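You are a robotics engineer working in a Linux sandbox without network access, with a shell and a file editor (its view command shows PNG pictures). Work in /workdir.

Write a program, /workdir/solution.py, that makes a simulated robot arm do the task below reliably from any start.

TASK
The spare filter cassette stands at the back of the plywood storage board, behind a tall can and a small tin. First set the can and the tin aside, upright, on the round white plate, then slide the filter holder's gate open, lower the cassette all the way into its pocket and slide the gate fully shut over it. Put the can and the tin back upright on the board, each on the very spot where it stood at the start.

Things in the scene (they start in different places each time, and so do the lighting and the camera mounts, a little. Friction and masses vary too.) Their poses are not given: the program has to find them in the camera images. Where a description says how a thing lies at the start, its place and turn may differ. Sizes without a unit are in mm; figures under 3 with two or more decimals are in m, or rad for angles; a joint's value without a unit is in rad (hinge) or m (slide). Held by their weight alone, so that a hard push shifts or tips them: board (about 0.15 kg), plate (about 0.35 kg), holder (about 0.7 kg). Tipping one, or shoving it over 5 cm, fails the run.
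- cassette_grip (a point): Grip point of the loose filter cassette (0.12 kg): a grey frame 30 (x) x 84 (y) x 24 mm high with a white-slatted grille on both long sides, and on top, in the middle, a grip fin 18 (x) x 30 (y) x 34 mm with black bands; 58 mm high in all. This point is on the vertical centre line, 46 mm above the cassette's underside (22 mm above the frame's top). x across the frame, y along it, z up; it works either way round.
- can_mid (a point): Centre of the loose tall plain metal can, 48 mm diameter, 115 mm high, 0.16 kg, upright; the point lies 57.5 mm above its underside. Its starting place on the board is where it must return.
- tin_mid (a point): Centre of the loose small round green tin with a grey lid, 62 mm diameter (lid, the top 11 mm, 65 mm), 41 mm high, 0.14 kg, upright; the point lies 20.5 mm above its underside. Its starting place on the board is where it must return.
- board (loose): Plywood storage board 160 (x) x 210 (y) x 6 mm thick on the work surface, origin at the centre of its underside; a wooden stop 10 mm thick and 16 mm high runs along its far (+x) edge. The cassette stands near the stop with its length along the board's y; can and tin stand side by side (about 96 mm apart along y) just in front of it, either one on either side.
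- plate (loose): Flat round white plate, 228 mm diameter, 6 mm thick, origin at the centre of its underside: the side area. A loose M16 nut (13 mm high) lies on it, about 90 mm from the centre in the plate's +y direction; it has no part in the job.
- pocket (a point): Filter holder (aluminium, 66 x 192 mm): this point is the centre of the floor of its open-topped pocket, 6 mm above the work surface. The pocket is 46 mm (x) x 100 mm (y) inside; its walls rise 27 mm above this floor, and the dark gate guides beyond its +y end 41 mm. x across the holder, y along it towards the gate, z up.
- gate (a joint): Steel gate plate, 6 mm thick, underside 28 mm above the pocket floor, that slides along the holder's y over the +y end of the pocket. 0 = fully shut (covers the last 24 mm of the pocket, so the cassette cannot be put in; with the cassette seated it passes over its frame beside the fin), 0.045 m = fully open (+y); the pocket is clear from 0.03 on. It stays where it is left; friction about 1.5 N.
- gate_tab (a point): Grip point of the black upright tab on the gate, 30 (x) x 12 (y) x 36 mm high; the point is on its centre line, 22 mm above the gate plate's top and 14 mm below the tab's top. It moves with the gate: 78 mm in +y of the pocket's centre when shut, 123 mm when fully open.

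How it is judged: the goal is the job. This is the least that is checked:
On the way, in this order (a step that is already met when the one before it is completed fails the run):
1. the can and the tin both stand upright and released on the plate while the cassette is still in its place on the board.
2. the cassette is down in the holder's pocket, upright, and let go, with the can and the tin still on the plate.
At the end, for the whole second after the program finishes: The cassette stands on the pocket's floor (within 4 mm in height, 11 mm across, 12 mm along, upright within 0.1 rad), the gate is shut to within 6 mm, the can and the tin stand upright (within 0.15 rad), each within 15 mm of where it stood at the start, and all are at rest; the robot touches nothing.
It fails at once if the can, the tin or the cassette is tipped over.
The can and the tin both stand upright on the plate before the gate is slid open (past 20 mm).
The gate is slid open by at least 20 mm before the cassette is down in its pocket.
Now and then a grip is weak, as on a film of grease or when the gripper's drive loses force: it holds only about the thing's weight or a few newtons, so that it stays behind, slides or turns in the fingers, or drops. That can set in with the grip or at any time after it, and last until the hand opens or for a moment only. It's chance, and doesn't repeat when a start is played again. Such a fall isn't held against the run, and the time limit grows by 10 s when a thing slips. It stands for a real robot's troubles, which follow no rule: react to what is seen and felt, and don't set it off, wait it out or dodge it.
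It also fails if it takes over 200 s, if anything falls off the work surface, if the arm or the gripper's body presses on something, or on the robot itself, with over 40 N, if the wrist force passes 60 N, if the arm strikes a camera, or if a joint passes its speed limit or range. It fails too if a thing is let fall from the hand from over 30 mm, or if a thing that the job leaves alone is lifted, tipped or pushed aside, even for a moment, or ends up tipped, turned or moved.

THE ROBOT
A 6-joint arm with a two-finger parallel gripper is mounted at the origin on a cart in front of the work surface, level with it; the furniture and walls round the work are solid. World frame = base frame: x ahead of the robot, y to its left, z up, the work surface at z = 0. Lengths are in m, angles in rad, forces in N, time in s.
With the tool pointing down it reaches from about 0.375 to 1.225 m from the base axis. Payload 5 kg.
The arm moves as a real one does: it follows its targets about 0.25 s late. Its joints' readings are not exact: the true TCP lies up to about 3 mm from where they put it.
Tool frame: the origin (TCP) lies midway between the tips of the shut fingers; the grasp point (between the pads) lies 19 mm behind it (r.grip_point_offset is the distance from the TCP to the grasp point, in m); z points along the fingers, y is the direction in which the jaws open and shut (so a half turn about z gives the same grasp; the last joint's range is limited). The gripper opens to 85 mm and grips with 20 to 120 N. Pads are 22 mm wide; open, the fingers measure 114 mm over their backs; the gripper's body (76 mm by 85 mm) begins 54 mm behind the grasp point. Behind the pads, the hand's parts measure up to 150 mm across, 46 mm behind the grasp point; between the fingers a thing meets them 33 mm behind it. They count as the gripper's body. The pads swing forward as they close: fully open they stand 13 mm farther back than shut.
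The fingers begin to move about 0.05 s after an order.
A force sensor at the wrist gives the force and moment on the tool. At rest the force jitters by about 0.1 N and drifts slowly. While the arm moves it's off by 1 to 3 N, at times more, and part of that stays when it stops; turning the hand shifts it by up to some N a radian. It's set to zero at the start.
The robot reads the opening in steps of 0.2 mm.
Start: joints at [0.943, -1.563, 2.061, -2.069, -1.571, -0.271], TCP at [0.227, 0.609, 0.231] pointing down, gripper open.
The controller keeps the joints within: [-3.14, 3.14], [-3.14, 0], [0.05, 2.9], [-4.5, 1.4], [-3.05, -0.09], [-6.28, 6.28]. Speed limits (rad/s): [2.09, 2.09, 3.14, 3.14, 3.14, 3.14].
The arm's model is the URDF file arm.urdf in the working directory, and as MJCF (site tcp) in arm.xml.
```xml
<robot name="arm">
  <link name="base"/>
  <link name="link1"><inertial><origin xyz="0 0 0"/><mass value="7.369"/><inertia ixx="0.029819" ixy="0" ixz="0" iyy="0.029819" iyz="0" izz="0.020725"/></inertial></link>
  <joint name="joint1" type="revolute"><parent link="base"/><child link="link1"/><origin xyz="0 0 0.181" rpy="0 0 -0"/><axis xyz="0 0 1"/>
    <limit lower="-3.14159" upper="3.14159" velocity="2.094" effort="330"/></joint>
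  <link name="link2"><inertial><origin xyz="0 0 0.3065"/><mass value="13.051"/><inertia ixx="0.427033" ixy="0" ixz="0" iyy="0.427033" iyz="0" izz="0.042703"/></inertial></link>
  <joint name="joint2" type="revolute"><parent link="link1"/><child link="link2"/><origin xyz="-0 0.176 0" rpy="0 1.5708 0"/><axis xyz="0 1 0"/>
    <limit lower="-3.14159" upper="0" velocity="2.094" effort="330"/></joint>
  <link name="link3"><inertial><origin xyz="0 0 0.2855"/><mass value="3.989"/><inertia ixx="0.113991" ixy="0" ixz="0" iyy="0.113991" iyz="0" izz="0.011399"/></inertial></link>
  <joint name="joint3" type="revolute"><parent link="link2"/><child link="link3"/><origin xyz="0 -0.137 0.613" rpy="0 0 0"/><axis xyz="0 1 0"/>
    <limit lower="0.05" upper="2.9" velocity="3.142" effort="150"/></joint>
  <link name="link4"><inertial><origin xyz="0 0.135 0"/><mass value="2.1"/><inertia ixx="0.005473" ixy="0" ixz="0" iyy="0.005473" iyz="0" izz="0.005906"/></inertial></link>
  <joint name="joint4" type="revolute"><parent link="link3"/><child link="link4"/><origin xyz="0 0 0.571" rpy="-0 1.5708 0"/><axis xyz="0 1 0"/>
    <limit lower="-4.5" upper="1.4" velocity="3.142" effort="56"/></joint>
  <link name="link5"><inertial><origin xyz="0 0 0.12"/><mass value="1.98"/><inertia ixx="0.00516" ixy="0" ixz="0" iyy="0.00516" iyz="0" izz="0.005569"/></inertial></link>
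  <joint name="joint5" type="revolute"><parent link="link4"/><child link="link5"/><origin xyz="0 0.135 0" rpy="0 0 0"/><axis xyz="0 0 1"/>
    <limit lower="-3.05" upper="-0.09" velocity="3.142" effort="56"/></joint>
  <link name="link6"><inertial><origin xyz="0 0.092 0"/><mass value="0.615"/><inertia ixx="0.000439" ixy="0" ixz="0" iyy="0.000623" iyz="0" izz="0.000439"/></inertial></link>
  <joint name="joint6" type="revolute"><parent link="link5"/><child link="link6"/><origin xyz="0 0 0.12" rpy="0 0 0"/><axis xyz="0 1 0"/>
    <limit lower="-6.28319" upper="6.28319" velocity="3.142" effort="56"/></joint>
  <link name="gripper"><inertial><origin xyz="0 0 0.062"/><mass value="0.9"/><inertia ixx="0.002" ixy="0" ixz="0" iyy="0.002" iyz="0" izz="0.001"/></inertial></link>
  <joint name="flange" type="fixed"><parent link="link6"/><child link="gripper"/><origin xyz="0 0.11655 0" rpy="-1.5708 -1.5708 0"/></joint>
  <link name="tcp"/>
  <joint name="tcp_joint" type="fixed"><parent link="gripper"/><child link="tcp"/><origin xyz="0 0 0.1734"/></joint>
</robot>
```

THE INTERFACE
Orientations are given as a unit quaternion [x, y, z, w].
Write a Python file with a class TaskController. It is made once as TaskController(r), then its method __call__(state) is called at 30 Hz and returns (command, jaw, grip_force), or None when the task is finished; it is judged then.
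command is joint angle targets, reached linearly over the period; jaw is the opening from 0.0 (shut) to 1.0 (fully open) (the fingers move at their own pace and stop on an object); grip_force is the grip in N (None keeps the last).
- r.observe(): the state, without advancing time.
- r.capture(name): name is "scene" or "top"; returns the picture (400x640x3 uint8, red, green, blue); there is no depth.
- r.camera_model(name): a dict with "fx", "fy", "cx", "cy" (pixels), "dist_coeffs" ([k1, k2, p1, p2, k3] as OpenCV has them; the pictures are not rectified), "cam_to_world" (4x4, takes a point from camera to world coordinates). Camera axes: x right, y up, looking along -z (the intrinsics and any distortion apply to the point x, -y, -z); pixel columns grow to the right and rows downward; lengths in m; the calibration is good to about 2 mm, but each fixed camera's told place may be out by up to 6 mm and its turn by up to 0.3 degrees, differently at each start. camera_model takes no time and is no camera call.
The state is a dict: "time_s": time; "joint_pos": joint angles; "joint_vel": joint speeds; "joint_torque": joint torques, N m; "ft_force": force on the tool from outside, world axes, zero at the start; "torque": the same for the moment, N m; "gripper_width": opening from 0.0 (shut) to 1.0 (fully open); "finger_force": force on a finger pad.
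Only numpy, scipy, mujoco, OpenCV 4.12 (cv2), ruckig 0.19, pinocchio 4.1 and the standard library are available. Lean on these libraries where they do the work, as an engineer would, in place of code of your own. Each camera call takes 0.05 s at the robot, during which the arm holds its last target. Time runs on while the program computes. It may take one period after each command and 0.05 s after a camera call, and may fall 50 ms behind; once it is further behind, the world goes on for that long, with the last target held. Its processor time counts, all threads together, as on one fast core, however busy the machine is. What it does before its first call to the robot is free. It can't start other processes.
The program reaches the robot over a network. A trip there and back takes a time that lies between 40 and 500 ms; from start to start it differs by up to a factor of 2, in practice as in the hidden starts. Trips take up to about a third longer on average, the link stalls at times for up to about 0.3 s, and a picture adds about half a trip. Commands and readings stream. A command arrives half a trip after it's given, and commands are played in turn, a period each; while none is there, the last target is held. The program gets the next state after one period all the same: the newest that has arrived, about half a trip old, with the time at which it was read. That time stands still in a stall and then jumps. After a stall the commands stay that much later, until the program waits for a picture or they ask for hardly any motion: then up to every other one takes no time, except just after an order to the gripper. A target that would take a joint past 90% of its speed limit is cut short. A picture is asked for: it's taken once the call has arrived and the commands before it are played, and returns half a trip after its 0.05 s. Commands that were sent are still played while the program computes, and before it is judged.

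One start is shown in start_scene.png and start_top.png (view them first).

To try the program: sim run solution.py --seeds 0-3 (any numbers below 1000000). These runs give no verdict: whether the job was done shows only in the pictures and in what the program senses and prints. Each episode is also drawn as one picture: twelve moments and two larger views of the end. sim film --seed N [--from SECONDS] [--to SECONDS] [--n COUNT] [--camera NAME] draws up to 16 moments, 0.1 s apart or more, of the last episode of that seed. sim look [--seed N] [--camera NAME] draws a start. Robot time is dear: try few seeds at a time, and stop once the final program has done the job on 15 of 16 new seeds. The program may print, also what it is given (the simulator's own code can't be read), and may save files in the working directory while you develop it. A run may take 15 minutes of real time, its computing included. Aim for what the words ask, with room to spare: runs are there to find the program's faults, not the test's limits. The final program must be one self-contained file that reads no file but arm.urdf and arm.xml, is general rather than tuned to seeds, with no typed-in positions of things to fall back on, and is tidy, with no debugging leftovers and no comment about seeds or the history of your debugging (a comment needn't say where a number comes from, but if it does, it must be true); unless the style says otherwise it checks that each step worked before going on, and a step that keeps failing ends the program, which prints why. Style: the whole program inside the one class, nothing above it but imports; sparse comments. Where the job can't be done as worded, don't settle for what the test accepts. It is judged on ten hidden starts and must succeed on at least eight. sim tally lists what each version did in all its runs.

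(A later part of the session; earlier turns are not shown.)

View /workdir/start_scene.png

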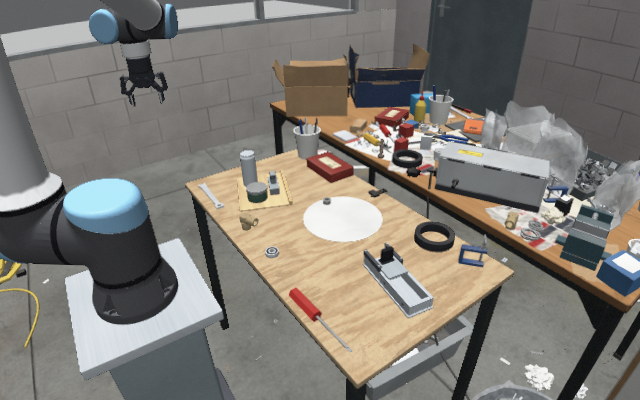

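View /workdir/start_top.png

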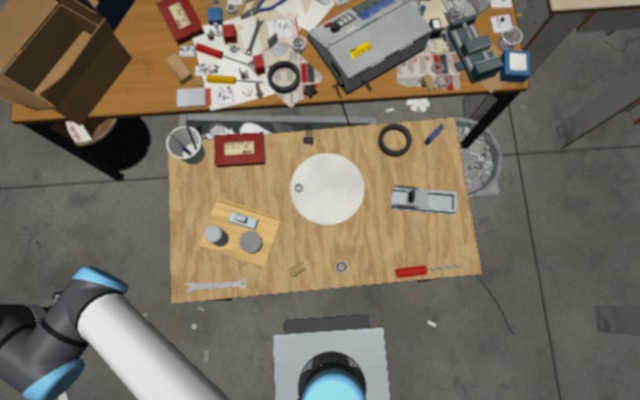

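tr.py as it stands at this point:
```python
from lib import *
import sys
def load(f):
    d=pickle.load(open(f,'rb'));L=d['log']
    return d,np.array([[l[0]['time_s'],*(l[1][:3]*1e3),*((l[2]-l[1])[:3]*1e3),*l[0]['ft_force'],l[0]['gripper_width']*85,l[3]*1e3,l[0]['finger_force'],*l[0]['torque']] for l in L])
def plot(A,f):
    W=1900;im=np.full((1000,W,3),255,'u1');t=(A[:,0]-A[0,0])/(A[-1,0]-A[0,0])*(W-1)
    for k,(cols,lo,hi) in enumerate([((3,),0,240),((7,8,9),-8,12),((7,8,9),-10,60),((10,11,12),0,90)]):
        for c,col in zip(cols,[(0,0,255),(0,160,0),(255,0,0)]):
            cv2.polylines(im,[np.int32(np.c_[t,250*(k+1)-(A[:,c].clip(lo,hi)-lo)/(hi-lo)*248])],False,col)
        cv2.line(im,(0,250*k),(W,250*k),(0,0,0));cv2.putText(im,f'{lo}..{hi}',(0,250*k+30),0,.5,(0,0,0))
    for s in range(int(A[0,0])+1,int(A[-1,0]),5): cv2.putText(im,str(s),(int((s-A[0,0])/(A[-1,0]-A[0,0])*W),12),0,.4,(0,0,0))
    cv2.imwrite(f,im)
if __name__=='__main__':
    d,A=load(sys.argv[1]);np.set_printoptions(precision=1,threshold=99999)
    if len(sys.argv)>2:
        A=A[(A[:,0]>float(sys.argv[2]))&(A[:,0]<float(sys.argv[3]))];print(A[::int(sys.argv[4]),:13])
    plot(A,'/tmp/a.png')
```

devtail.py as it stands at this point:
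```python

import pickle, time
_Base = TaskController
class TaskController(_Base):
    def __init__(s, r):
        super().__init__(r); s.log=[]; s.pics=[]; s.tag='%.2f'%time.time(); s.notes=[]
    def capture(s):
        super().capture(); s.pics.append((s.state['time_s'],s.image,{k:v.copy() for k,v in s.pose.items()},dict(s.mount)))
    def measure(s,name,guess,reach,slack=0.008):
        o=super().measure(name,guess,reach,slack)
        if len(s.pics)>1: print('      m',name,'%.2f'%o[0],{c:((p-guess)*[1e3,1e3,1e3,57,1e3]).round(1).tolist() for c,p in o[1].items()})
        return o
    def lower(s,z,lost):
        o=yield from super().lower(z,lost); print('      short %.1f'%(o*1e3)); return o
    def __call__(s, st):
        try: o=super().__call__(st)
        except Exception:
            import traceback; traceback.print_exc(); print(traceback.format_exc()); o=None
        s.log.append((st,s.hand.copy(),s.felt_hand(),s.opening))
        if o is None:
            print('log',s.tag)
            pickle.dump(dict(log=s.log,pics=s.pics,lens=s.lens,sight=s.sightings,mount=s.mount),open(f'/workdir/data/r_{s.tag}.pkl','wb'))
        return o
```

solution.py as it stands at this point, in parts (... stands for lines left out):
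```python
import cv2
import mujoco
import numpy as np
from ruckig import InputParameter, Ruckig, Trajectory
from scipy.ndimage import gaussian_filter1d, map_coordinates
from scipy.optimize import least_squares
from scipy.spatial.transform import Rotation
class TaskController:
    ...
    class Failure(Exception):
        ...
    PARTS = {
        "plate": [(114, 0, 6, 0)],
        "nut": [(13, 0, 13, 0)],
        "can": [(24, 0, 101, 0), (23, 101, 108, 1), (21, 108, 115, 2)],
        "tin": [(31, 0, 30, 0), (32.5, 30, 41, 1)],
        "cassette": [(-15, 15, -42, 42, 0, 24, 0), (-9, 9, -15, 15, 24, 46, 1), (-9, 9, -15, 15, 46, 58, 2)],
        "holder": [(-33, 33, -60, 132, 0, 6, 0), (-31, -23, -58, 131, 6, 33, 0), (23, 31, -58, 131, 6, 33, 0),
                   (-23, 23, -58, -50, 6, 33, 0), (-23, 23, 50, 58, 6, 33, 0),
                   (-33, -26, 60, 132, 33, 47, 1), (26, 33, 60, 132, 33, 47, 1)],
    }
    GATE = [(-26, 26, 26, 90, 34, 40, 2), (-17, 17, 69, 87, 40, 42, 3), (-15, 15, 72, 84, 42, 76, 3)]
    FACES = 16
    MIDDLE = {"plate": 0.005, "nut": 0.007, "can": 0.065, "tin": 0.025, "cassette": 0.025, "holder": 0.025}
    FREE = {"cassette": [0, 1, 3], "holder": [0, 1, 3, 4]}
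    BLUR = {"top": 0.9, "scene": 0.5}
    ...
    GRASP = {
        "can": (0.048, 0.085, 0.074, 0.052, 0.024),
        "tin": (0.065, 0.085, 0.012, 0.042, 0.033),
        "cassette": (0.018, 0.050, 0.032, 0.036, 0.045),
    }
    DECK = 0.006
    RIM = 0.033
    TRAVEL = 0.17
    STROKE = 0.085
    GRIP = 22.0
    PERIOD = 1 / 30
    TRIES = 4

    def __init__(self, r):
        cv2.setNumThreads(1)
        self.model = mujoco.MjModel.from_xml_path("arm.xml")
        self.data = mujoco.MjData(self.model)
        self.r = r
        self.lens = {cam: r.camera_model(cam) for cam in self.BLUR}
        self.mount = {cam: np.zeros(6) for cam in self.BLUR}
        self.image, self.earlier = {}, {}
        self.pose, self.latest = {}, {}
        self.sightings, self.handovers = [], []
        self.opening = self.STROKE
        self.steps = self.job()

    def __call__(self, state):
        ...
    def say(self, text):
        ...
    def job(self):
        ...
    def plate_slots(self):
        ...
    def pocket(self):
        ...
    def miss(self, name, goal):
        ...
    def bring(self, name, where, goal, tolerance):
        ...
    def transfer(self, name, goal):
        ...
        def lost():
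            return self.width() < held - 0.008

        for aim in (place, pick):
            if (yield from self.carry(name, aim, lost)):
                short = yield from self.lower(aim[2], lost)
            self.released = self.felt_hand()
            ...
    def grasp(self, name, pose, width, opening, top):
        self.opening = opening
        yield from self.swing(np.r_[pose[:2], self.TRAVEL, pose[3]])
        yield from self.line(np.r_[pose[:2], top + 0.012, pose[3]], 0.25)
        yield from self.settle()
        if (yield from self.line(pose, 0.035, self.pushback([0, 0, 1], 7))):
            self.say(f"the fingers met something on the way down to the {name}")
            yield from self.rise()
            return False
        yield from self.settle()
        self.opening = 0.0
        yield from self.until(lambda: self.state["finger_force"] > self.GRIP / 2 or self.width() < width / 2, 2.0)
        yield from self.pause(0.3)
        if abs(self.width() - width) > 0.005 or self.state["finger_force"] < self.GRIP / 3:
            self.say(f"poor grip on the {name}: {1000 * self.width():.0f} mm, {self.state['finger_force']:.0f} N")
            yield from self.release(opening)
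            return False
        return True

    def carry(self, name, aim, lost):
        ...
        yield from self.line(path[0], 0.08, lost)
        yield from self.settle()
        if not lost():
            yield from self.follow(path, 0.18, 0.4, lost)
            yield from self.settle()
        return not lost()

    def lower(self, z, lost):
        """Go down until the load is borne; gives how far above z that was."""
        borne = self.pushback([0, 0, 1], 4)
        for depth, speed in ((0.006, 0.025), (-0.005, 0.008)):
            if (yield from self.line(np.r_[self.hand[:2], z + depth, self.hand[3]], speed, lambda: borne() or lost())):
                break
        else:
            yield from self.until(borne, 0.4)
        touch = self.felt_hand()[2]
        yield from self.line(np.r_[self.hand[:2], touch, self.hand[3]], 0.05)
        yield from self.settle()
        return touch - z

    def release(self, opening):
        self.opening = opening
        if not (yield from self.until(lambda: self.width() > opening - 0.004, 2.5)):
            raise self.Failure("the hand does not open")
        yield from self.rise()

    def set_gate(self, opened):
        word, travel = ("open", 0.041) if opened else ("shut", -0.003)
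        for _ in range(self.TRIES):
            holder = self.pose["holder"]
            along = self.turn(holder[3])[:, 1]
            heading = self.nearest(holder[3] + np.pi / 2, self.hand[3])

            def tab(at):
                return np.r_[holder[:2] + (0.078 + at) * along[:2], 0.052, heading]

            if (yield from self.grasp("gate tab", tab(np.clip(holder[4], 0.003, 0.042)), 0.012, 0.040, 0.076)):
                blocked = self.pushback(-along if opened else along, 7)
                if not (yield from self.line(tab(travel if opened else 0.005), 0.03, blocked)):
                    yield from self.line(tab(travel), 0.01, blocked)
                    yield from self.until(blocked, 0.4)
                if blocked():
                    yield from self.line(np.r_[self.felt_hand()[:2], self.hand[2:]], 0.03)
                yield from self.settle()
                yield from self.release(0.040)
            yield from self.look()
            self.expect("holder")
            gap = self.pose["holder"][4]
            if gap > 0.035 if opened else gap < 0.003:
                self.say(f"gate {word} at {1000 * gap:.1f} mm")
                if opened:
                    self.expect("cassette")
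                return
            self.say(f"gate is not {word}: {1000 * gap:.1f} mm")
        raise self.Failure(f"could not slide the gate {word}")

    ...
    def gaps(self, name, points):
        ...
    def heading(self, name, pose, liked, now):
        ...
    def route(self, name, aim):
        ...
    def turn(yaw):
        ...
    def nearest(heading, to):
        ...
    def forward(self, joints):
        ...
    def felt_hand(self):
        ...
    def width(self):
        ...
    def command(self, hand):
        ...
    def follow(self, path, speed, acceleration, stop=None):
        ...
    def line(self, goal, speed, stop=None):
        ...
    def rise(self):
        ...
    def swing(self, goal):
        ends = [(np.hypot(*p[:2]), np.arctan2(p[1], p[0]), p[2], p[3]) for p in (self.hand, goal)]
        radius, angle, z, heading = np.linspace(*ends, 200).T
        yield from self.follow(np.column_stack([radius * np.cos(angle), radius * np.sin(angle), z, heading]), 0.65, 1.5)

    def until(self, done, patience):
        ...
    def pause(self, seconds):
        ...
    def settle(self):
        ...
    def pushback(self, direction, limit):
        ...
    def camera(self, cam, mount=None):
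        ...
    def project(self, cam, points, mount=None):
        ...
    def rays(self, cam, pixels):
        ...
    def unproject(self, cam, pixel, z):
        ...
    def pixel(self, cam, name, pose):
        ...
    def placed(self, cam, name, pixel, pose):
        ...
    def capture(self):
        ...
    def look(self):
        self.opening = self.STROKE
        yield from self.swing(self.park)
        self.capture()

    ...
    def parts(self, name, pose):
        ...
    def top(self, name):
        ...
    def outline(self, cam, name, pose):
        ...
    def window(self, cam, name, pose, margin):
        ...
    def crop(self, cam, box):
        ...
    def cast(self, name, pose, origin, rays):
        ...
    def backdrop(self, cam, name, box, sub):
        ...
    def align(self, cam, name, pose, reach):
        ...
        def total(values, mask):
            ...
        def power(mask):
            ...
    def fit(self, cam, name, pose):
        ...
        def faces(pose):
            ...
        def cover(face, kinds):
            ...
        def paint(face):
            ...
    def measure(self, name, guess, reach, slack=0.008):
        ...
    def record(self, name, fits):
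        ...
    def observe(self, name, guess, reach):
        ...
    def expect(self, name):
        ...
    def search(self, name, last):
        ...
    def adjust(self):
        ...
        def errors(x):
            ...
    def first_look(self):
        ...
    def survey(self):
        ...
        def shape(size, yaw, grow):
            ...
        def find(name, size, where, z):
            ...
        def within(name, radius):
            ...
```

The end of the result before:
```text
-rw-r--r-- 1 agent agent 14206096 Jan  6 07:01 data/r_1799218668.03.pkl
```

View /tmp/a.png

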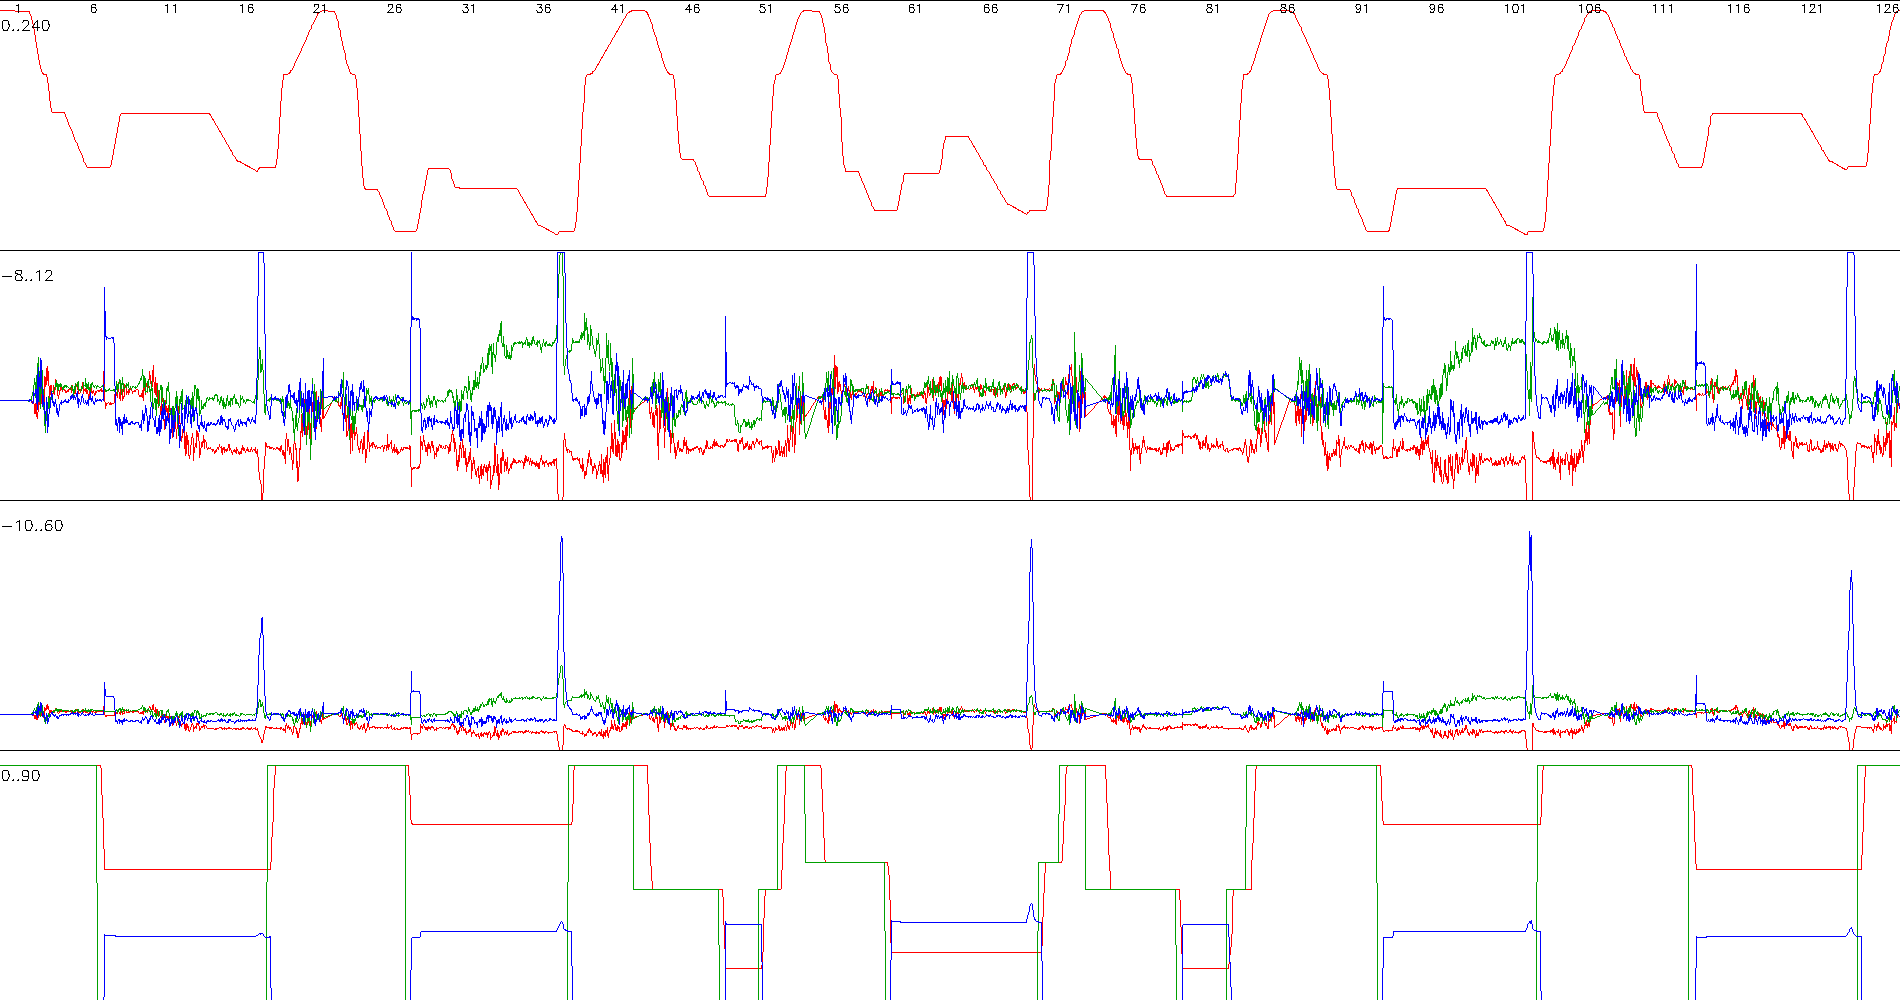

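```bash
cd /workdir; python tr.py data/r_*03.pkl 36.5 38.1 1;  python tr.py data/r_*03.pkl 68.2 69.6 1; python tr.py data/r_*03.pkl 78.6 82.6 3; python tr.py data/r_*03.pkl 12 14 3
```

```text
[[  36.5  466.2 -330.5   22.1   -0.1    0.1    4.7   -4.9    4.9   -1.9   63.7    0.    24.7]
 [  36.5  466.2 -330.5   21.9   -0.1    0.1    4.7   -4.9    5.    -2.2   63.7    0.    24.7]
 [  36.6  466.2 -330.5   21.6   -0.1    0.1    4.2   -5.3    4.5   -2.    63.7    0.    24.7]
 [  36.6  466.2 -330.5   21.3   -0.1    0.2    4.    -5.     4.7   -1.7   63.7    0.    24.7]
 [  36.6  466.2 -330.5   21.1   -0.1    0.1    3.9   -4.9    4.7   -1.7   63.7    0.    24.7]
 [  36.7  466.2 -330.5   20.8   -0.1    0.1    3.9   -4.9    4.4   -1.5   63.7    0.    24.7]
 [  36.7  466.2 -330.5   20.5   -0.1    0.2    3.6   -4.8    4.8   -1.5   63.7    0.    24.7]
 [  36.8  466.2 -330.5   20.3   -0.1    0.1    3.5   -4.9    4.6   -1.6   63.7    0.    24.7]
 [  36.8  466.2 -330.5   20.    -0.1    0.1    3.5   -5.     4.6   -2.    63.7    0.    24.7]
 [  36.8  466.2 -330.5   19.7   -0.1    0.1    3.5   -5.1    4.5   -2.1   63.7    0.    24.7]
 [  36.9  466.2 -330.5   19.5   -0.1    0.1    3.5   -5.     4.5   -1.8   63.7    0.    24.7]
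 [  36.9  466.2 -330.5   19.2   -0.1    0.1    3.4   -5.3    4.5   -1.6   63.7    0.    24.7]
 [  36.9  466.2 -330.5   18.9   -0.1    0.1    3.4   -4.9    4.5   -1.6   63.7    0.    24.7]
 [  37.   466.2 -330.5   18.7   -0.1    0.1    3.4   -5.     4.6   -1.2   63.7    0.    24.7]
 [  37.   466.2 -330.5   18.4   -0.1    0.1    3.3   -5.     4.4   -1.4   63.7    0.    24.7]
 [  37.   466.2 -330.5   18.1   -0.1    0.1    3.4   -5.     4.5   -1.2   63.7    0.    24.7]
 [  37.1  466.2 -330.5   17.9   -0.1    0.1    3.4   -5.2    4.4   -1.5   63.7    0.    24.7]
 [  37.1  466.2 -330.5   17.6   -0.1    0.1    3.4   -5.     4.4   -1.4   63.7    0.    24.7]
 [  37.1  466.2 -330.5   17.3   -0.1    0.1    3.4   -5.     4.5   -1.7   63.7    0.    24.7]
 [  37.2  466.2 -330.5   17.1   -0.1    0.1    3.4   -5.     4.7   -1.6   63.7    0.    24.7]
 [  37.2  466.2 -330.5   16.8   -0.1    0.1    3.4   -4.7    4.7   -1.8   63.7    0.    24.7]
 [  37.2  466.2 -330.5   16.5   -0.1    0.1    3.4   -4.9    4.6   -1.5   63.7    0.    24.7]
 [  37.3  466.2 -330.5   16.3   -0.1    0.1    3.4   -5.2    4.8   -1.6   63.7    0.    24.7]
 [  37.3  466.2 -330.5   16.    -0.1    0.1    3.5   -5.     4.7   -1.4   63.7    0.    24.7]
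 [  37.3  466.2 -330.5   15.7   -0.1    0.1    3.5   -4.7    4.9   -1.8   63.7    0.    24.7]
 [  37.4  466.2 -330.5   15.5   -0.     0.1    3.5   -4.8    4.8   -1.7   63.7    0.    24.7]
 [  37.4  466.2 -330.5   15.2   -0.1    0.1    3.4   -4.6    5.2   -1.5   63.7    0.    24.7]
 [  37.4  466.2 -330.5   14.9   -0.1    0.1    3.5   -4.7    5.1   -1.4   63.7    0.    24.7]
 [  37.5  466.2 -330.5   15.     0.    -0.     3.2   -6.3    7.1   10.8   63.7    0.    25.6]
 [  37.5  466.2 -330.5   15.3    0.1   -0.2    2.8   -7.     7.8   14.9   63.7    0.    25.9]
 [  37.5  466.2 -330.5   16.1    0.3   -0.4    2.    -8.     8.7   21.1   63.7    0.    26.3]
 [  37.6  466.2 -330.5   17.     0.4   -0.6    1.    -8.7    9.7   24.8   63.7    0.    26.6]
 [  37.6  466.2 -330.5   17.8    0.6   -0.7    0.1   -9.5   10.7   30.9   63.7    0.    27. ]
 [  37.6  466.2 -330.5   18.1    0.7   -1.    -0.3  -10.2   11.6   35.9   63.7    0.    27.3]
 [  37.7  466.2 -330.5   18.2    0.8   -1.1   -0.4  -10.8   11.9   39.3   63.7    0.    27.6]
 [  37.7  466.2 -330.5   18.2    0.9   -1.3   -0.5  -11.6   12.8   44.1   63.7    0.    27.9]
 [  37.7  466.2 -330.5   18.2    1.    -1.4   -0.5  -11.9   13.5   47.2   63.7    0.    28.2]
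 [  37.8  466.2 -330.5   18.2    1.2   -1.6   -0.5  -12.2   13.7   50.3   63.7    0.    28.4]
 [  37.8  466.2 -330.5   18.2    1.3   -1.7   -0.6  -12.2   13.6   49.8   63.7    0.    28.3]
 [  37.8  466.2 -330.5   18.2    1.3   -1.7   -0.5  -11.1   12.2   45.4   63.7    0.    28. ]
 [  37.9  466.2 -330.5   18.2    1.2   -1.7   -0.4   -7.4    8.2   34.7   63.7    0.    27.3]
 [  37.9  466.2 -330.5   18.2    1.2   -1.7   -0.3   -3.7    3.6   22.4   63.7    0.    26.3]
 [  37.9  466.2 -330.5   18.2    1.1   -1.5   -0.1   -2.7    2.1   13.2   63.7    0.    25.7]
 [  38.   466.2 -330.5   18.2    1.    -1.4   -0.1   -3.     2.5   12.    63.7    0.    25.6]
 [  38.   466.2 -330.5   18.2    0.8   -1.1   -0.    -3.2    3.     8.8   63.7    0.    25.4]
 [  38.   466.2 -330.5   18.2    0.7   -1.    -0.    -3.6    3.1    7.2   63.7    0.    25.3]
 [  38.1  466.2 -330.5   18.2    0.6   -0.8    0.    -3.8    3.7    5.5   63.7    0.    25.2]
 [  38.1  466.2 -330.5   18.2    0.5   -0.7    0.    -4.     3.7    4.6   63.7    0.    25.2]]
[[ 68.2 592.9 -27.5  41.1  -0.1   0.    3.9   1.3   1.1  -0.4  17.4   0.   28.1]
 [ 68.2 592.9 -27.5  40.8  -0.1   0.    3.8   1.2   1.   -0.4  17.4   0.   28.1]
 [ 68.3 592.9 -27.5  40.5  -0.1   0.    3.7   0.9   1.1  -0.8  17.4   0.   28.1]
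 [ 68.3 592.9 -27.5  40.3  -0.1   0.    3.6   1.1   1.   -0.9  17.4   0.   28.1]
 [ 68.3 592.9 -27.5  40.   -0.1   0.    3.6   1.1   1.3  -0.7  17.4   0.   28.1]
 [ 68.4 592.9 -27.5  39.7  -0.1   0.    3.7   1.    1.4  -0.6  17.4   0.   28.1]
 [ 68.4 592.9 -27.5  39.5  -0.1   0.    3.6   1.2   1.3  -0.8  17.4   0.   28.1]
 [ 68.4 592.9 -27.5  39.2  -0.1   0.    3.6   1.1   1.2  -0.7  17.4   0.   28.1]
 [ 68.5 592.9 -27.5  38.9  -0.1   0.    3.5   1.3   1.   -0.8  17.4   0.   28.1]
 [ 68.5 592.9 -27.5  38.7  -0.1  -0.    3.6   1.2   1.2  -0.5  17.4   0.   28.1]
 [ 68.5 592.9 -27.5  38.4  -0.1   0.    3.6   1.    1.   -0.7  17.4   0.   28.1]
 [ 68.5 592.9 -27.5  38.1  -0.1   0.    3.7   0.9   1.   -0.5  17.4   0.   28.1]
 [ 68.6 592.9 -27.5  37.9  -0.1   0.    3.7   1.1   0.8  -0.4  17.4   0.   28.1]
 [ 68.7 592.9 -27.5  37.6  -0.1   0.    3.5   0.7   1.2  -0.6  17.4   0.   28.1]
 [ 68.7 592.9 -27.5  37.3  -0.1   0.    3.5   0.9   0.8  -0.6  17.4   0.   28.1]
 [ 68.7 592.9 -27.5  37.1  -0.1   0.    3.5   0.9   0.6  -0.5  17.4   0.   28.1]
 [ 68.7 592.9 -27.5  36.8  -0.1   0.    3.5   0.9   0.8  -0.5  17.4   0.   28.1]
 [ 68.8 592.9 -27.5  36.5  -0.    0.    3.6   0.8   0.9  -0.4  17.4   0.   28.1]
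 [ 68.8 592.9 -27.5  36.3  -0.   -0.    3.5   0.6   0.9  -0.5  17.4   0.   28.1]
 [ 68.8 592.9 -27.5  36.   -0.1   0.    3.5   0.7   0.8  -0.6  17.4   0.   28.1]
 [ 68.9 592.9 -27.5  35.7  -0.1   0.    3.5   0.6   0.8  -0.3  17.4   0.   28.1]
 [ 68.9 592.9 -27.5  35.5  -0.    0.    3.5   0.8   0.8  -0.7  17.4   0.   28.1]
 [ 68.9 592.9 -27.5  35.2  -0.1   0.    3.5   0.7   0.9  -0.9  17.4   0.   28.1]
 [ 69.  592.9 -27.5  34.9  -0.1   0.    3.5   0.7   1.   -0.4  17.4   0.   28.1]
 [ 69.  592.9 -27.5  34.7  -0.1   0.    3.5   0.8   0.8  -0.4  17.4   0.   28.1]
 [ 69.  592.9 -27.5  34.7  -0.1   0.    3.3   0.7  -0.    4.6  17.4   0.   28.9]
 [ 69.1 592.9 -27.5  35.    0.1  -0.    2.9  -2.5   1.7  13.6  17.4   0.   30. ]
 [ 69.1 592.9 -27.5  35.8   0.4  -0.1   2.1  -3.5   2.1  17.9  17.4   0.   30.6]
 [ 69.1 592.9 -27.5  36.7   0.5  -0.2   1.1  -4.3   2.7  21.8  17.4   0.   31.1]
 [ 69.2 592.9 -27.5  37.5   0.9  -0.3   0.2  -6.    3.7  30.8  17.4   0.   32.4]
 [ 69.2 592.9 -27.5  37.9   1.   -0.3  -0.3  -6.3   3.7  33.   17.4   0.   32.7]
 [ 69.2 592.9 -27.5  38.    1.2  -0.4  -0.4  -7.4   4.5  37.7  17.4   0.   33.4]
 [ 69.3 592.9 -27.5  38.    1.4  -0.4  -0.5  -9.6   5.   42.7  17.4   0.   34.4]
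 [ 69.3 592.9 -27.5  38.    1.6  -0.5  -0.5  -9.    4.7  45.   17.4   0.   34.6]
 [ 69.3 592.9 -27.5  38.    1.8  -0.5  -0.6 -10.2   5.3  49.4  17.4   0.   35.2]
 [ 69.4 592.9 -27.5  38.    1.9  -0.6  -0.5 -10.2   5.3  49.2  17.4   0.   35.2]
 [ 69.4 592.9 -27.5  38.    2.   -0.6  -0.5  -8.9   5.   45.1  17.4   0.   34.8]
 [ 69.4 592.9 -27.5  38.    1.9  -0.6  -0.4  -4.2   3.1  34.7  17.4   0.   33.2]
 [ 69.5 592.9 -27.5  38.    1.8  -0.6  -0.4  -1.9   2.2  29.1  17.4   0.   32.3]
 [ 69.5 592.9 -27.5  38.    1.7  -0.6  -0.3   2.1   0.9  18.4  17.4   0.   30.8]
 [ 69.5 592.9 -27.5  38.    1.4  -0.5  -0.2   2.9   0.5  10.   17.4   0.   29.6]
 [ 69.6 592.9 -27.5  38.    1.2  -0.4  -0.2   2.3   0.1   7.6  17.4   0.   29.3]]
[[ 78.6 592.3  90.4  52.    0.   -0.    7.9  -3.2   0.3   0.7  40.1  40.    0. ]
 [ 78.7 592.3  90.4  52.    0.    0.    4.8  -4.1  -0.   -0.1  40.1  40.    0. ]
 [ 78.8 592.3  90.4  52.   -0.    0.    2.7  -3.9   0.1  -0.1  40.1  40.    0. ]
 [ 78.9 592.3  90.4  52.   -0.   -0.    1.1  -4.   -0.2   0.4  40.1  40.    0. ]
 [ 79.  592.3  90.4  52.   -0.    0.    0.4  -3.7  -0.1   0.1  40.1  40.    0. ]
 [ 79.1 592.3  90.4  52.   -0.    0.    0.2  -3.6  -0.1   0.3  40.1   0.    0. ]
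 [ 79.2 592.3  90.4  52.    0.    0.    0.1  -3.8  -0.1   0.1  40.1   0.    0. ]
 [ 79.3 592.3  90.4  52.   -0.    0.    0.   -3.6   0.1   0.2  38.7   0.    0. ]
 [ 79.4 592.3  90.4  52.    0.   -0.    0.   -3.6   0.    0.1  24.2   0.    0. ]
 [ 79.5 592.3  90.4  52.   -0.   -0.    0.   -4.3  -0.8   1.5  11.8   0.    2.7]
 [ 79.6 592.3  90.4  52.    0.1  -0.    0.1  -2.9   0.    0.7  11.3   0.   27.3]
 [ 79.7 592.3  90.4  52.    0.1  -0.    0.1  -3.   -0.1   0.7  11.3   0.   27.3]
 [ 79.8 592.3  90.4  52.    0.1  -0.    0.1  -3.   -0.1   0.7  11.3   0.   27.4]
 [ 79.9 592.4  89.2  52.    0.1   1.1   0.1  -2.9  -0.1   0.7  11.3   0.   27.4]
 [ 80.  592.4  86.2  52.    0.1   4.1   0.1  -2.9  -0.1   0.8  11.3   0.   27.4]
 [ 80.1 592.4  83.2  52.    0.1   7.1   0.1  -3.    0.1   0.8  11.3   0.   27.4]
 [ 80.2 592.4  80.2  52.    0.   10.    0.1  -2.8   1.7   1.1  11.3   0.   27.4]
 [ 80.3 592.5  77.2  52.    0.   11.8   0.1  -2.7   1.9   0.7  11.3   0.   27.4]
 [ 80.4 592.5  74.2  52.    0.   12.9   0.1  -2.8   1.5   0.7  11.3   0.   27.4]
 [ 80.5 592.5  71.2  52.    0.   13.4   0.1  -2.8   1.8   0.9  11.3   0.   27.4]
 [ 80.6 592.5  68.2  52.   -0.   13.6   0.1  -3.3   1.2   1.5  11.3   0.   27.4]
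 [ 80.7 592.6  65.2  52.    0.   13.5   0.1  -3.4   1.5   1.6  11.3   0.   27.4]
 [ 80.8 592.6  62.2  52.   -0.   13.8   0.1  -3.8   1.8   1.3  11.3   0.   27.4]
 [ 80.9 592.6  59.2  52.   -0.   13.5   0.1  -3.6   2.1   1.   11.3   0.   27.4]
 [ 81.  592.7  56.3  52.    0.   13.4   0.1  -3.8   1.1   1.7  11.3   0.   27.4]
 [ 81.1 592.7  55.7  52.    0.   11.    0.1  -3.2   1.1   1.5  11.3   0.   27.5]
 [ 81.2 592.7  55.1  52.    0.    8.7   0.1  -3.8   1.5   1.9  11.3   0.   27.4]
 [ 81.3 592.7  54.1  52.    0.1   6.7   0.1  -4.1   1.2   2.   11.3   0.   27.5]
 [ 81.4 592.7  53.1  52.    0.1   5.1   0.1  -3.8   1.3   1.7  11.3   0.   27.5]
 [ 81.5 592.7  52.1  52.    0.1   4.7   0.1  -3.7   1.9   1.9  11.3   0.   27.5]
 [ 81.6 592.7  51.1  52.    0.1   4.8   0.1  -3.5   1.9   1.7  11.3   0.   27.5]
 [ 81.7 592.7  50.1  52.    0.1   4.6   0.1  -3.7   1.7   2.   11.3   0.   27.5]
 [ 81.8 592.7  49.1  52.    0.1   4.8   0.1  -3.1   1.9   1.9  11.3   0.   27.5]
 [ 81.9 592.7  48.1  52.    0.1   4.6   0.1  -3.9   2.1   1.5  11.3   0.   27.5]
 [ 82.  592.7  47.7  52.    0.1   3.9   0.1  -3.7   1.7   1.6  11.3   0.   27.5]
 [ 82.1 592.7  47.7  52.    0.1   3.    0.1  -3.6   1.5   1.7  11.3   0.   27.5]
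 [ 82.2 592.7  47.7  52.    0.1   2.    0.1  -3.3   1.6   1.9  11.3   0.   27.5]
 [ 82.3 592.7  47.7  52.    0.1   1.    0.1  -4.    2.1   2.1  11.3   0.   27.5]
 [ 82.4 592.7  47.7  52.    0.1   0.5   0.1  -4.    2.    2.4  11.3   0.   27.5]
 [ 82.5 592.7  47.7  52.    0.1   0.3   0.1  -3.9   2.    1.9  11.3  40.   27.5]]
[[  12.   451.5 -213.5  132.   -16.4   76.7   -0.1   -0.5   -2.1   -2.1   47.2    0.    23.2]
 [  12.1  458.8 -229.1  132.   -21.5   74.3   -0.    -2.     0.4   -2.8   47.2    0.    23.2]
 [  12.2  467.4 -244.2  132.   -27.7   75.6    0.    -2.9    0.3   -0.6   47.2    0.    23.2]
 [  12.3  477.3 -258.5  132.   -34.2   74.9    0.1   -2.5   -0.7   -1.5   47.2    0.    23.2]
 [  12.4  488.6 -272.1  132.   -39.1   68.2    0.1   -3.8   -1.    -0.4   47.2    0.    23.2]
 [  12.5  501.  -284.7  132.   -45.    65.1    0.2   -4.3   -0.1    0.4   47.2    0.    23.2]
 [  12.6  514.4 -296.5  132.   -51.3   62.8    0.3   -3.5   -0.1   -1.5   47.2    0.    23.2]
 [  12.7  528.7 -307.2  132.   -57.4   60.1    0.3   -4.2   -0.6    0.3   47.2    0.    23.2]
 [  12.8  543.6 -317.1  132.   -61.3   54.7    0.3   -3.7   -0.1   -1.8   47.2    0.    23.2]
 [  12.9  558.8 -326.   132.   -64.    49.3    0.3   -2.6    0.    -0.5   47.2    0.    23.2]
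 [  13.   572.1 -333.   132.   -63.5   43.     0.4   -4.8    0.1   -1.2   47.2    0.    23.2]
 [  13.1  582.1 -337.8  132.   -62.1   38.3    0.3   -4.     1.2   -1.    47.2    0.    23.2]
 [  13.2  588.6 -340.7  132.   -53.    29.9    0.3   -2.4   -0.7   -0.7   47.2    0.    23.2]
 [  13.3  591.4 -342.   132.   -41.4   21.8    0.3   -2.6    0.9   -2.    47.2    0.    23.2]
 [  13.4  591.7 -342.1  132.   -27.4   13.7    0.2   -3.3   -0.9   -2.3   47.2    0.    23.2]
 [  13.5  591.7 -342.1  132.   -17.4    8.5    0.1   -3.4   -0.5   -2.    47.2    0.    23.2]
 [  13.6  591.7 -342.1  132.    -9.4    4.5    0.    -3.7   -0.6   -1.9   47.2    0.    23.2]
 [  13.7  591.7 -342.1  132.    -4.6    2.2   -0.    -3.8   -0.2   -2.2   47.2    0.    23.2]
 [  13.8  591.7 -342.1  132.    -2.1    1.    -0.1   -3.2   -0.5   -2.4   47.2    0.    23.2]
 [  13.9  591.7 -342.1  132.    -1.1    0.6   -0.1   -3.7    0.1   -2.    47.2    0.    23.2]]
```

```bash
cd /workdir; python - <<'E'
s=open('solution.py').read()
def rep(a,b):
    global s
    assert s.count(a)==1,(s.count(a),a)
    s=s.replace(a,b)
i=s.index("    def lower(self");j=s.index("    def release(")
s=s[:i]+'''    def lower(self, z, slide, lost):
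        """Set the load down, allowing for its having slid in the fingers; gives how far above z it was borne."""
        yield from self.line(np.r_[self.hand[:2], min(z + slide, self.hand[2]), self.hand[3]], 0.08, lost)
        yield from self.settle()
        yield from self.probe(z - 0.004, z + 0.0015, lost)
        return self.hand[2] - z

    def probe(self, bottom, creep, stop=None):
        """Go down until something pushes back. The arm is stiff and late, so only a low speed keeps the force small."""
        zero = self.state["ft_force"][2]
        while not (stop and stop()):
            if self.state["ft_force"][2] - zero > 3:
                touch, forces, end = self.felt_hand()[2], [], self.state["time_s"] + 0.6
                while self.state["time_s"] < end:
                    forces.append(self.state["ft_force"][2] - zero)
                    self.command(np.r_[self.hand[:2], touch + (0.004 if len(forces) < 4 else 0.0003), self.hand[3]])
                    yield
                if max(forces) > 5:
                    return True
                zero = max(zero, zero + forces[-1])
            felt = self.felt_hand()[2]
            if felt < bottom + 0.0007:
                break
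            speed = 0.007 if self.hand[2] > creep else 0.003
            self.command(np.r_[self.hand[:2], max(self.hand[2] - speed * self.PERIOD, felt - 0.0034, bottom), self.hand[3]])
            yield
        return False

'''+s[j:]
rep('''                short = yield from self.lower(aim[2], lost)
''','''                narrowed = self.width() < held - 0.0008
                short = yield from self.lower(aim[2], self.top(name) - height if narrowed else 0.029, lost)
''')
rep('''        yield from self.line(np.r_[pose[:2], top + 0.012, pose[3]], 0.25)
        yield from self.settle()
        if (yield from self.line(pose, 0.035, self.pushback([0, 0, 1], 7))):
''','''        level = top - 0.013 * (opening / self.STROKE) ** 2.7  # open fingers end short of the TCP
        yield from self.line(np.r_[pose[:2], level + 0.004, pose[3]], 0.25)
        yield from self.settle()
        if (yield from self.probe(level - 0.003, 0)):
''')
rep('''            return False
        yield from self.settle()
        self.opening = 0.0''','''            return False
        yield from self.line(pose, 0.08)
        yield from self.settle()
        self.opening = 0.0''')
rep('("shut", -0.003)','("shut", -0.001)')
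rep('''(0.078 + at) * along[:2]''','''(0.078 + at + self.tab_error) * along[:2]''')
rep('''                yield from self.release(0.040)
            yield from self.look()
            self.expect("holder")
            gap = self.pose["holder"][4]
''','''                yield from self.release(0.040)
            left = self.hand[:2]
            yield from self.look()
            self.expect("holder")
            gap = self.pose["holder"][4]
''')
rep('''                if opened:
                    self.expect("cassette")''','''                if opened:
                    self.tab_error = np.clip((left - self.pose["holder"][:2]) @ along[:2] - 0.078 - gap, -0.003, 0.003)
                    self.expect("cassette")''')
rep("        self.opening = self.STROKE\n        self.steps","        self.opening, self.tab_error = self.STROKE, 0.0\n        self.steps")
rep('''                if not (yield from self.line(tab(travel if opened else 0.005), 0.03, blocked)):
                    yield from self.line(tab(travel), 0.01, blocked)
                    yield from self.until(blocked, 0.4)
                if blocked():
                    yield from self.line(np.r_[self.felt_hand()[:2], self.hand[2:]], 0.03)
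''','''                if (yield from self.line(tab(travel), 0.03, blocked)):
                    yield from self.line(np.r_[self.felt_hand()[:2], self.hand[2:]], 0.1)
''')
rep("GRIP = 22.0","GRIP = 20.0")
rep("0.65, 1.5)","0.75, 1.8)")
open('solution.py','w').write(s)
s=open('devtail.py').read()
s=s.replace("s.tag='%.2f'%time.time()","s.tag='%05d'%(abs(r.camera_model('top')['cam_to_world'][0][0])*1e9%1e5)+'_%d'%(time.time()%1e5)").replace("lower(s,z,lost)","lower(s,z,sl,lost)").replace("lower(z,lost)","lower(z,sl,lost)")
open('devtail.py','w').write(s)
E
cat solution.py devtail.py > dev.py; time sim run dev.py --seeds 2-5
```

```text
seed 2: ran (152.57 s, 3.23 s of it while the program computed)
  peaks (forces smoothed over 0.04 s; joint_speed as a share of its limit): {'wrist_N': 24.05, 'joint_speed': 0.68}
  printed:
          short 0.1
          m can 1.73 {'top': [-3.6, 6.4, 0.0, 0.0, 0.0], 'scene': [-4.2, 6.9, 0.0, 0.0, 0.0]}
      22.6 s  can on the plate, 5.0 mm from the aim
          short 0.6
          m tin 1.73 {'top': [-0.7, -0.8, 0.0, 0.0, 0.0], 'scene': [0.4, -0.2, 0.0, 0.0, 0.0]}
      44.8 s  tin on the plate, 0.8 mm from the aim
          m holder 1.78 {'top': [1.0, 5.6, 0.0, -0.1, 30.3], 'scene': [0.3, 5.7, 0.0, -0.4, 29.7]}
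      58.0 s  gate is not open: 34.1 mm
          m holder 1.78 {'top': [0.0, 1.1, 0.0, -0.1, 4.7], 'scene': [-0.4, 1.1, 0.0, -0.3, 4.3]}
      70.3 s  gate open at 38.6 mm
          m cassette 1.74 {'top': [-0.2, 0.0, 0.0, 0.3, 0.0], 'scene': [0.5, 0.4, 0.0, 0.2, 0.0]}
          short 0.3
          m holder 1.42 {'top': [0.2, 0.2, 0.0, -0.0, 0.5], 'scene': [-0.3, -0.1, 0.0, -0.2, -0.0]}
          m cassette 1.56 {'top': [-0.8, 2.3, 0.0, -0.6, 0.0], 'scene': [-1.3, 1.2, 0.0, -1.0, 0.0]}
      93.0 s  cassette in the pocket, 1.9 mm from the aim
          m holder 1.75 {'top': [-0.2, -0.2, 0.0, -0.1, -38.7], 'scene': [-0.5, -0.3, 0.0, -0.4, -39.3]}
     106.5 s  gate shut at -0.1 mm
          short 0.6
          m tin 1.79 {'top': [-2.0, -2.0, 0.0, 0.0, 0.0], 'scene': [-1.2, -2.2, 0.0, 0.0, 0.0]}
     128.6 s  tin back on its spot, 2.4 mm from the aim
          short 1.0
          m can 1.71 {'top': [0.9, 1.1, 0.0, 0.0, 0.0], 'scene': [0.6, 1.9, 0.0, 0.0, 0.0]}
     150.0 s  can back on its spot, 1.1 mm from the aim
          m tin 0.92 {'top': [-0.3, 0.0, 0.0, 0.0, 0.0]}
          m cassette 1.53 {'top': [0.0, 0.2, 0.0, -0.7, 0.0], 'scene': [-0.5, -0.5, 0.0, -1.4, 0.0]}
     150.0 s  job done
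    log 09219_19025
seed 3: ran (143.12 s, 2.82 s of it while the program computed)
  peaks (forces smoothed over 0.04 s; joint_speed as a share of its limit): {'wrist_N': 22.63, 'joint_speed': 0.6}
  printed:
          short 0.4
          m can 1.72 {'top': [0.2, -3.3, 0.0, 0.0, 0.0], 'scene': [0.9, 1.6, 0.0, 0.0, 0.0]}
      24.7 s  can on the plate, 0.5 mm from the aim
          short 0.8
          m tin 1.74 {'top': [-0.3, -1.5, 0.0, 0.0, 0.0], 'scene': [-0.0, -1.6, 0.0, 0.0, 0.0]}
      47.5 s  tin on the plate, 1.1 mm from the aim
          m holder 1.76 {'top': [-0.2, 1.8, 0.0, -0.1, 37.0], 'scene': [-0.4, 0.8, 0.0, -0.1, 36.9]}
      59.3 s  gate open at 39.8 mm
          m cassette 1.69 {'top': [-0.2, 0.1, 0.0, -0.0, 0.0], 'scene': [0.5, -0.6, 0.0, -1.0, 0.0]}
          short 0.7
          m holder 1.51 {'top': [-0.2, -0.1, 0.0, -0.1, 0.2], 'scene': [-0.3, -1.0, 0.0, -0.1, 0.6]}
          m cassette 1.41 {'top': [-0.9, 1.0, 0.0, -1.0, 0.0], 'scene': [-1.5, 0.3, 0.0, -1.2, 0.0]}
      80.5 s  cassette in the pocket, 1.4 mm from the aim
          m holder 1.70 {'top': [-0.2, -0.5, 0.0, -0.2, -40.1], 'scene': [-0.2, -0.7, 0.0, -0.1, -40.3]}
      93.2 s  gate shut at 0.1 mm
          short 0.4
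          m tin 1.76 {'top': [-1.7, 0.2, 0.0, 0.0, 0.0], 'scene': [-2.1, -1.3, 0.0, 0.0, 0.0]}
     117.0 s  tin back on its spot, 1.3 mm from the aim
          short 0.6
          m can 1.63 {'top': [-1.8, 3.5, 0.0, 0.0, 0.0], 'scene': [-4.1, -1.3, 0.0, 0.0, 0.0]}
     140.8 s  can back on its spot, 2.9 mm from the aim
          m tin 1.77 {'top': [-0.2, 0.1, 0.0, 0.0, 0.0], 'scene': [-0.3, -0.6, 0.0, 0.0, 0.0]}
          m cassette 1.31 {'top': [0.3, 0.1, 0.0, 0.4, 0.0], 'scene': [-0.5, -0.7, 0.0, -0.6, 0.0]}
     140.8 s  job done
    log 40553_19025
seed 4: ran (93.9 s, 3.41 s of it while the program computed)
  peaks (forces smoothed over 0.04 s; joint_speed as a share of its limit): {'wrist_N': 19.34, 'joint_speed': 0.61}
  printed:
          short 0.3
          m can 1.75 {'top': [-6.3, 0.1, 0.0, 0.0, 0.0], 'scene': [-7.0, 0.6, 0.0, 0.0, 0.0]}
      20.9 s  can on the plate, 2.7 mm from the aim
          short 0.6
          m tin 1.76 {'top': [-1.5, -2.8, 0.0, 0.0, 0.0], 'scene': [-1.3, -0.8, 0.0, 0.0, 0.0]}
      43.3 s  tin on the plate, 1.9 mm from the aim
          m holder 0.75 {'top': [-0.6, 17.8, 0.0, -0.4, 22.5]}
      55.5 s  gate is not open: 24.6 mm
          m holder 0.75 {'top': [-0.0, 17.4, 0.0, -0.4, 0.3]}
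      67.5 s  gate is not open: 24.8 mm
          m holder 0.76 {'top': [-0.1, 17.7, 0.0, -0.4, -0.5]}
      79.8 s  gate is not open: 24.3 mm
          m holder 0.80 {'top': [-0.0, 16.0, 0.0, -0.4, 1.8]}
      91.5 s  gate is not open: 26.1 mm
      91.5 s  giving up: could not slide the gate open
    log 56179_19025
seed 5: ran (156.77 s, 3.23 s of it while the program computed)
  peaks (forces smoothed over 0.04 s; joint_speed as a share of its limit): {'wrist_N': 24.98, 'joint_speed': 0.62}
  printed:
          short 0.4
          m can 1.72 {'top': [-3.1, 3.4, 0.0, 0.0, 0.0], 'scene': [-3.2, 4.7, 0.0, 0.0, 0.0]}
      23.1 s  can on the plate, 3.4 mm from the aim
          short 0.6
          m tin 1.79 {'top': [-1.2, -1.1, 0.0, 0.0, 0.0], 'scene': [-0.8, -1.3, 0.0, 0.0, 0.0]}
      44.2 s  tin on the plate, 1.0 mm from the aim
          m holder 1.65 {'top': [3.6, 23.7, 0.0, -0.2, 26.2], 'scene': [2.6, 25.8, 0.0, -0.1, 11.2]}
      55.3 s  gate is not open: 18.7 mm
          m holder 1.75 {'top': [1.5, 9.0, 0.0, -0.3, 10.1], 'scene': [0.5, 8.1, 0.0, -0.2, 10.2]}
      66.5 s  gate is not open: 28.9 mm
          m holder 1.76 {'top': [0.1, -0.3, 0.0, -0.2, 9.0], 'scene': [-0.7, -1.0, 0.0, -0.1, 9.5]}
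      77.1 s  gate open at 38.1 mm
          m cassette 1.64 {'top': [-0.0, -0.1, 0.0, -0.0, 0.0], 'scene': [1.3, -0.6, 0.0, -0.9, 0.0]}
          short 0.6
          m holder 1.52 {'top': [0.4, -0.2, 0.0, 0.1, -0.1], 'scene': [-0.5, -0.6, 0.0, 0.0, 0.2]}
          m cassette 1.30 {'top': [-0.5, -2.1, 0.0, -0.5, 0.0], 'scene': [-1.6, -3.3, 0.0, -0.0, 0.0]}
      99.5 s  cassette in the pocket, 1.9 mm from the aim
          m holder 1.70 {'top': [-0.4, -1.4, 0.0, -0.3, -37.3], 'scene': [-0.7, -1.4, 0.0, -0.2, -37.1]}
     111.2 s  gate shut at 1.0 mm
          short 0.5
          m tin 1.84 {'top': [-0.2, -0.2, 0.0, 0.0, 0.0], 'scene': [-0.0, -0.7, 0.0, 0.0, 0.0]}
     133.1 s  tin back on its spot, 0.3 mm from the aim
          short 0.7
          m can 1.72 {'top': [1.5, 0.1, 0.0, 0.0, 0.0], 'scene': [3.2, 2.7, 0.0, 0.0, 0.0]}
     154.7 s  can back on its spot, 2.0 mm from the aim
          m tin 1.80 {'top': [-0.2, 0.2, 0.0, 0.0, 0.0], 'scene': [-0.1, -0.8, 0.0, 0.0, 0.0]}
          m cassette 1.29 {'top': [-0.1, -1.1, 0.0, -0.2, 0.0], 'scene': [-1.1, -2.3, 0.0, 0.0, 0.0]}
     154.7 s  job done
    log 34256_19025
seed 2 drawn, picture: /workdir/pics/film_18_2.png
seed 3 drawn, picture: /workdir/pics/film_18_3.png
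seed 4 drawn, picture: /workdir/pics/film_18_4.png
seed 5 drawn, picture: /workdir/pics/film_18_5.png
4 run

real	3m15.690s
user	0m0.052s
sys	0m0.012s
```

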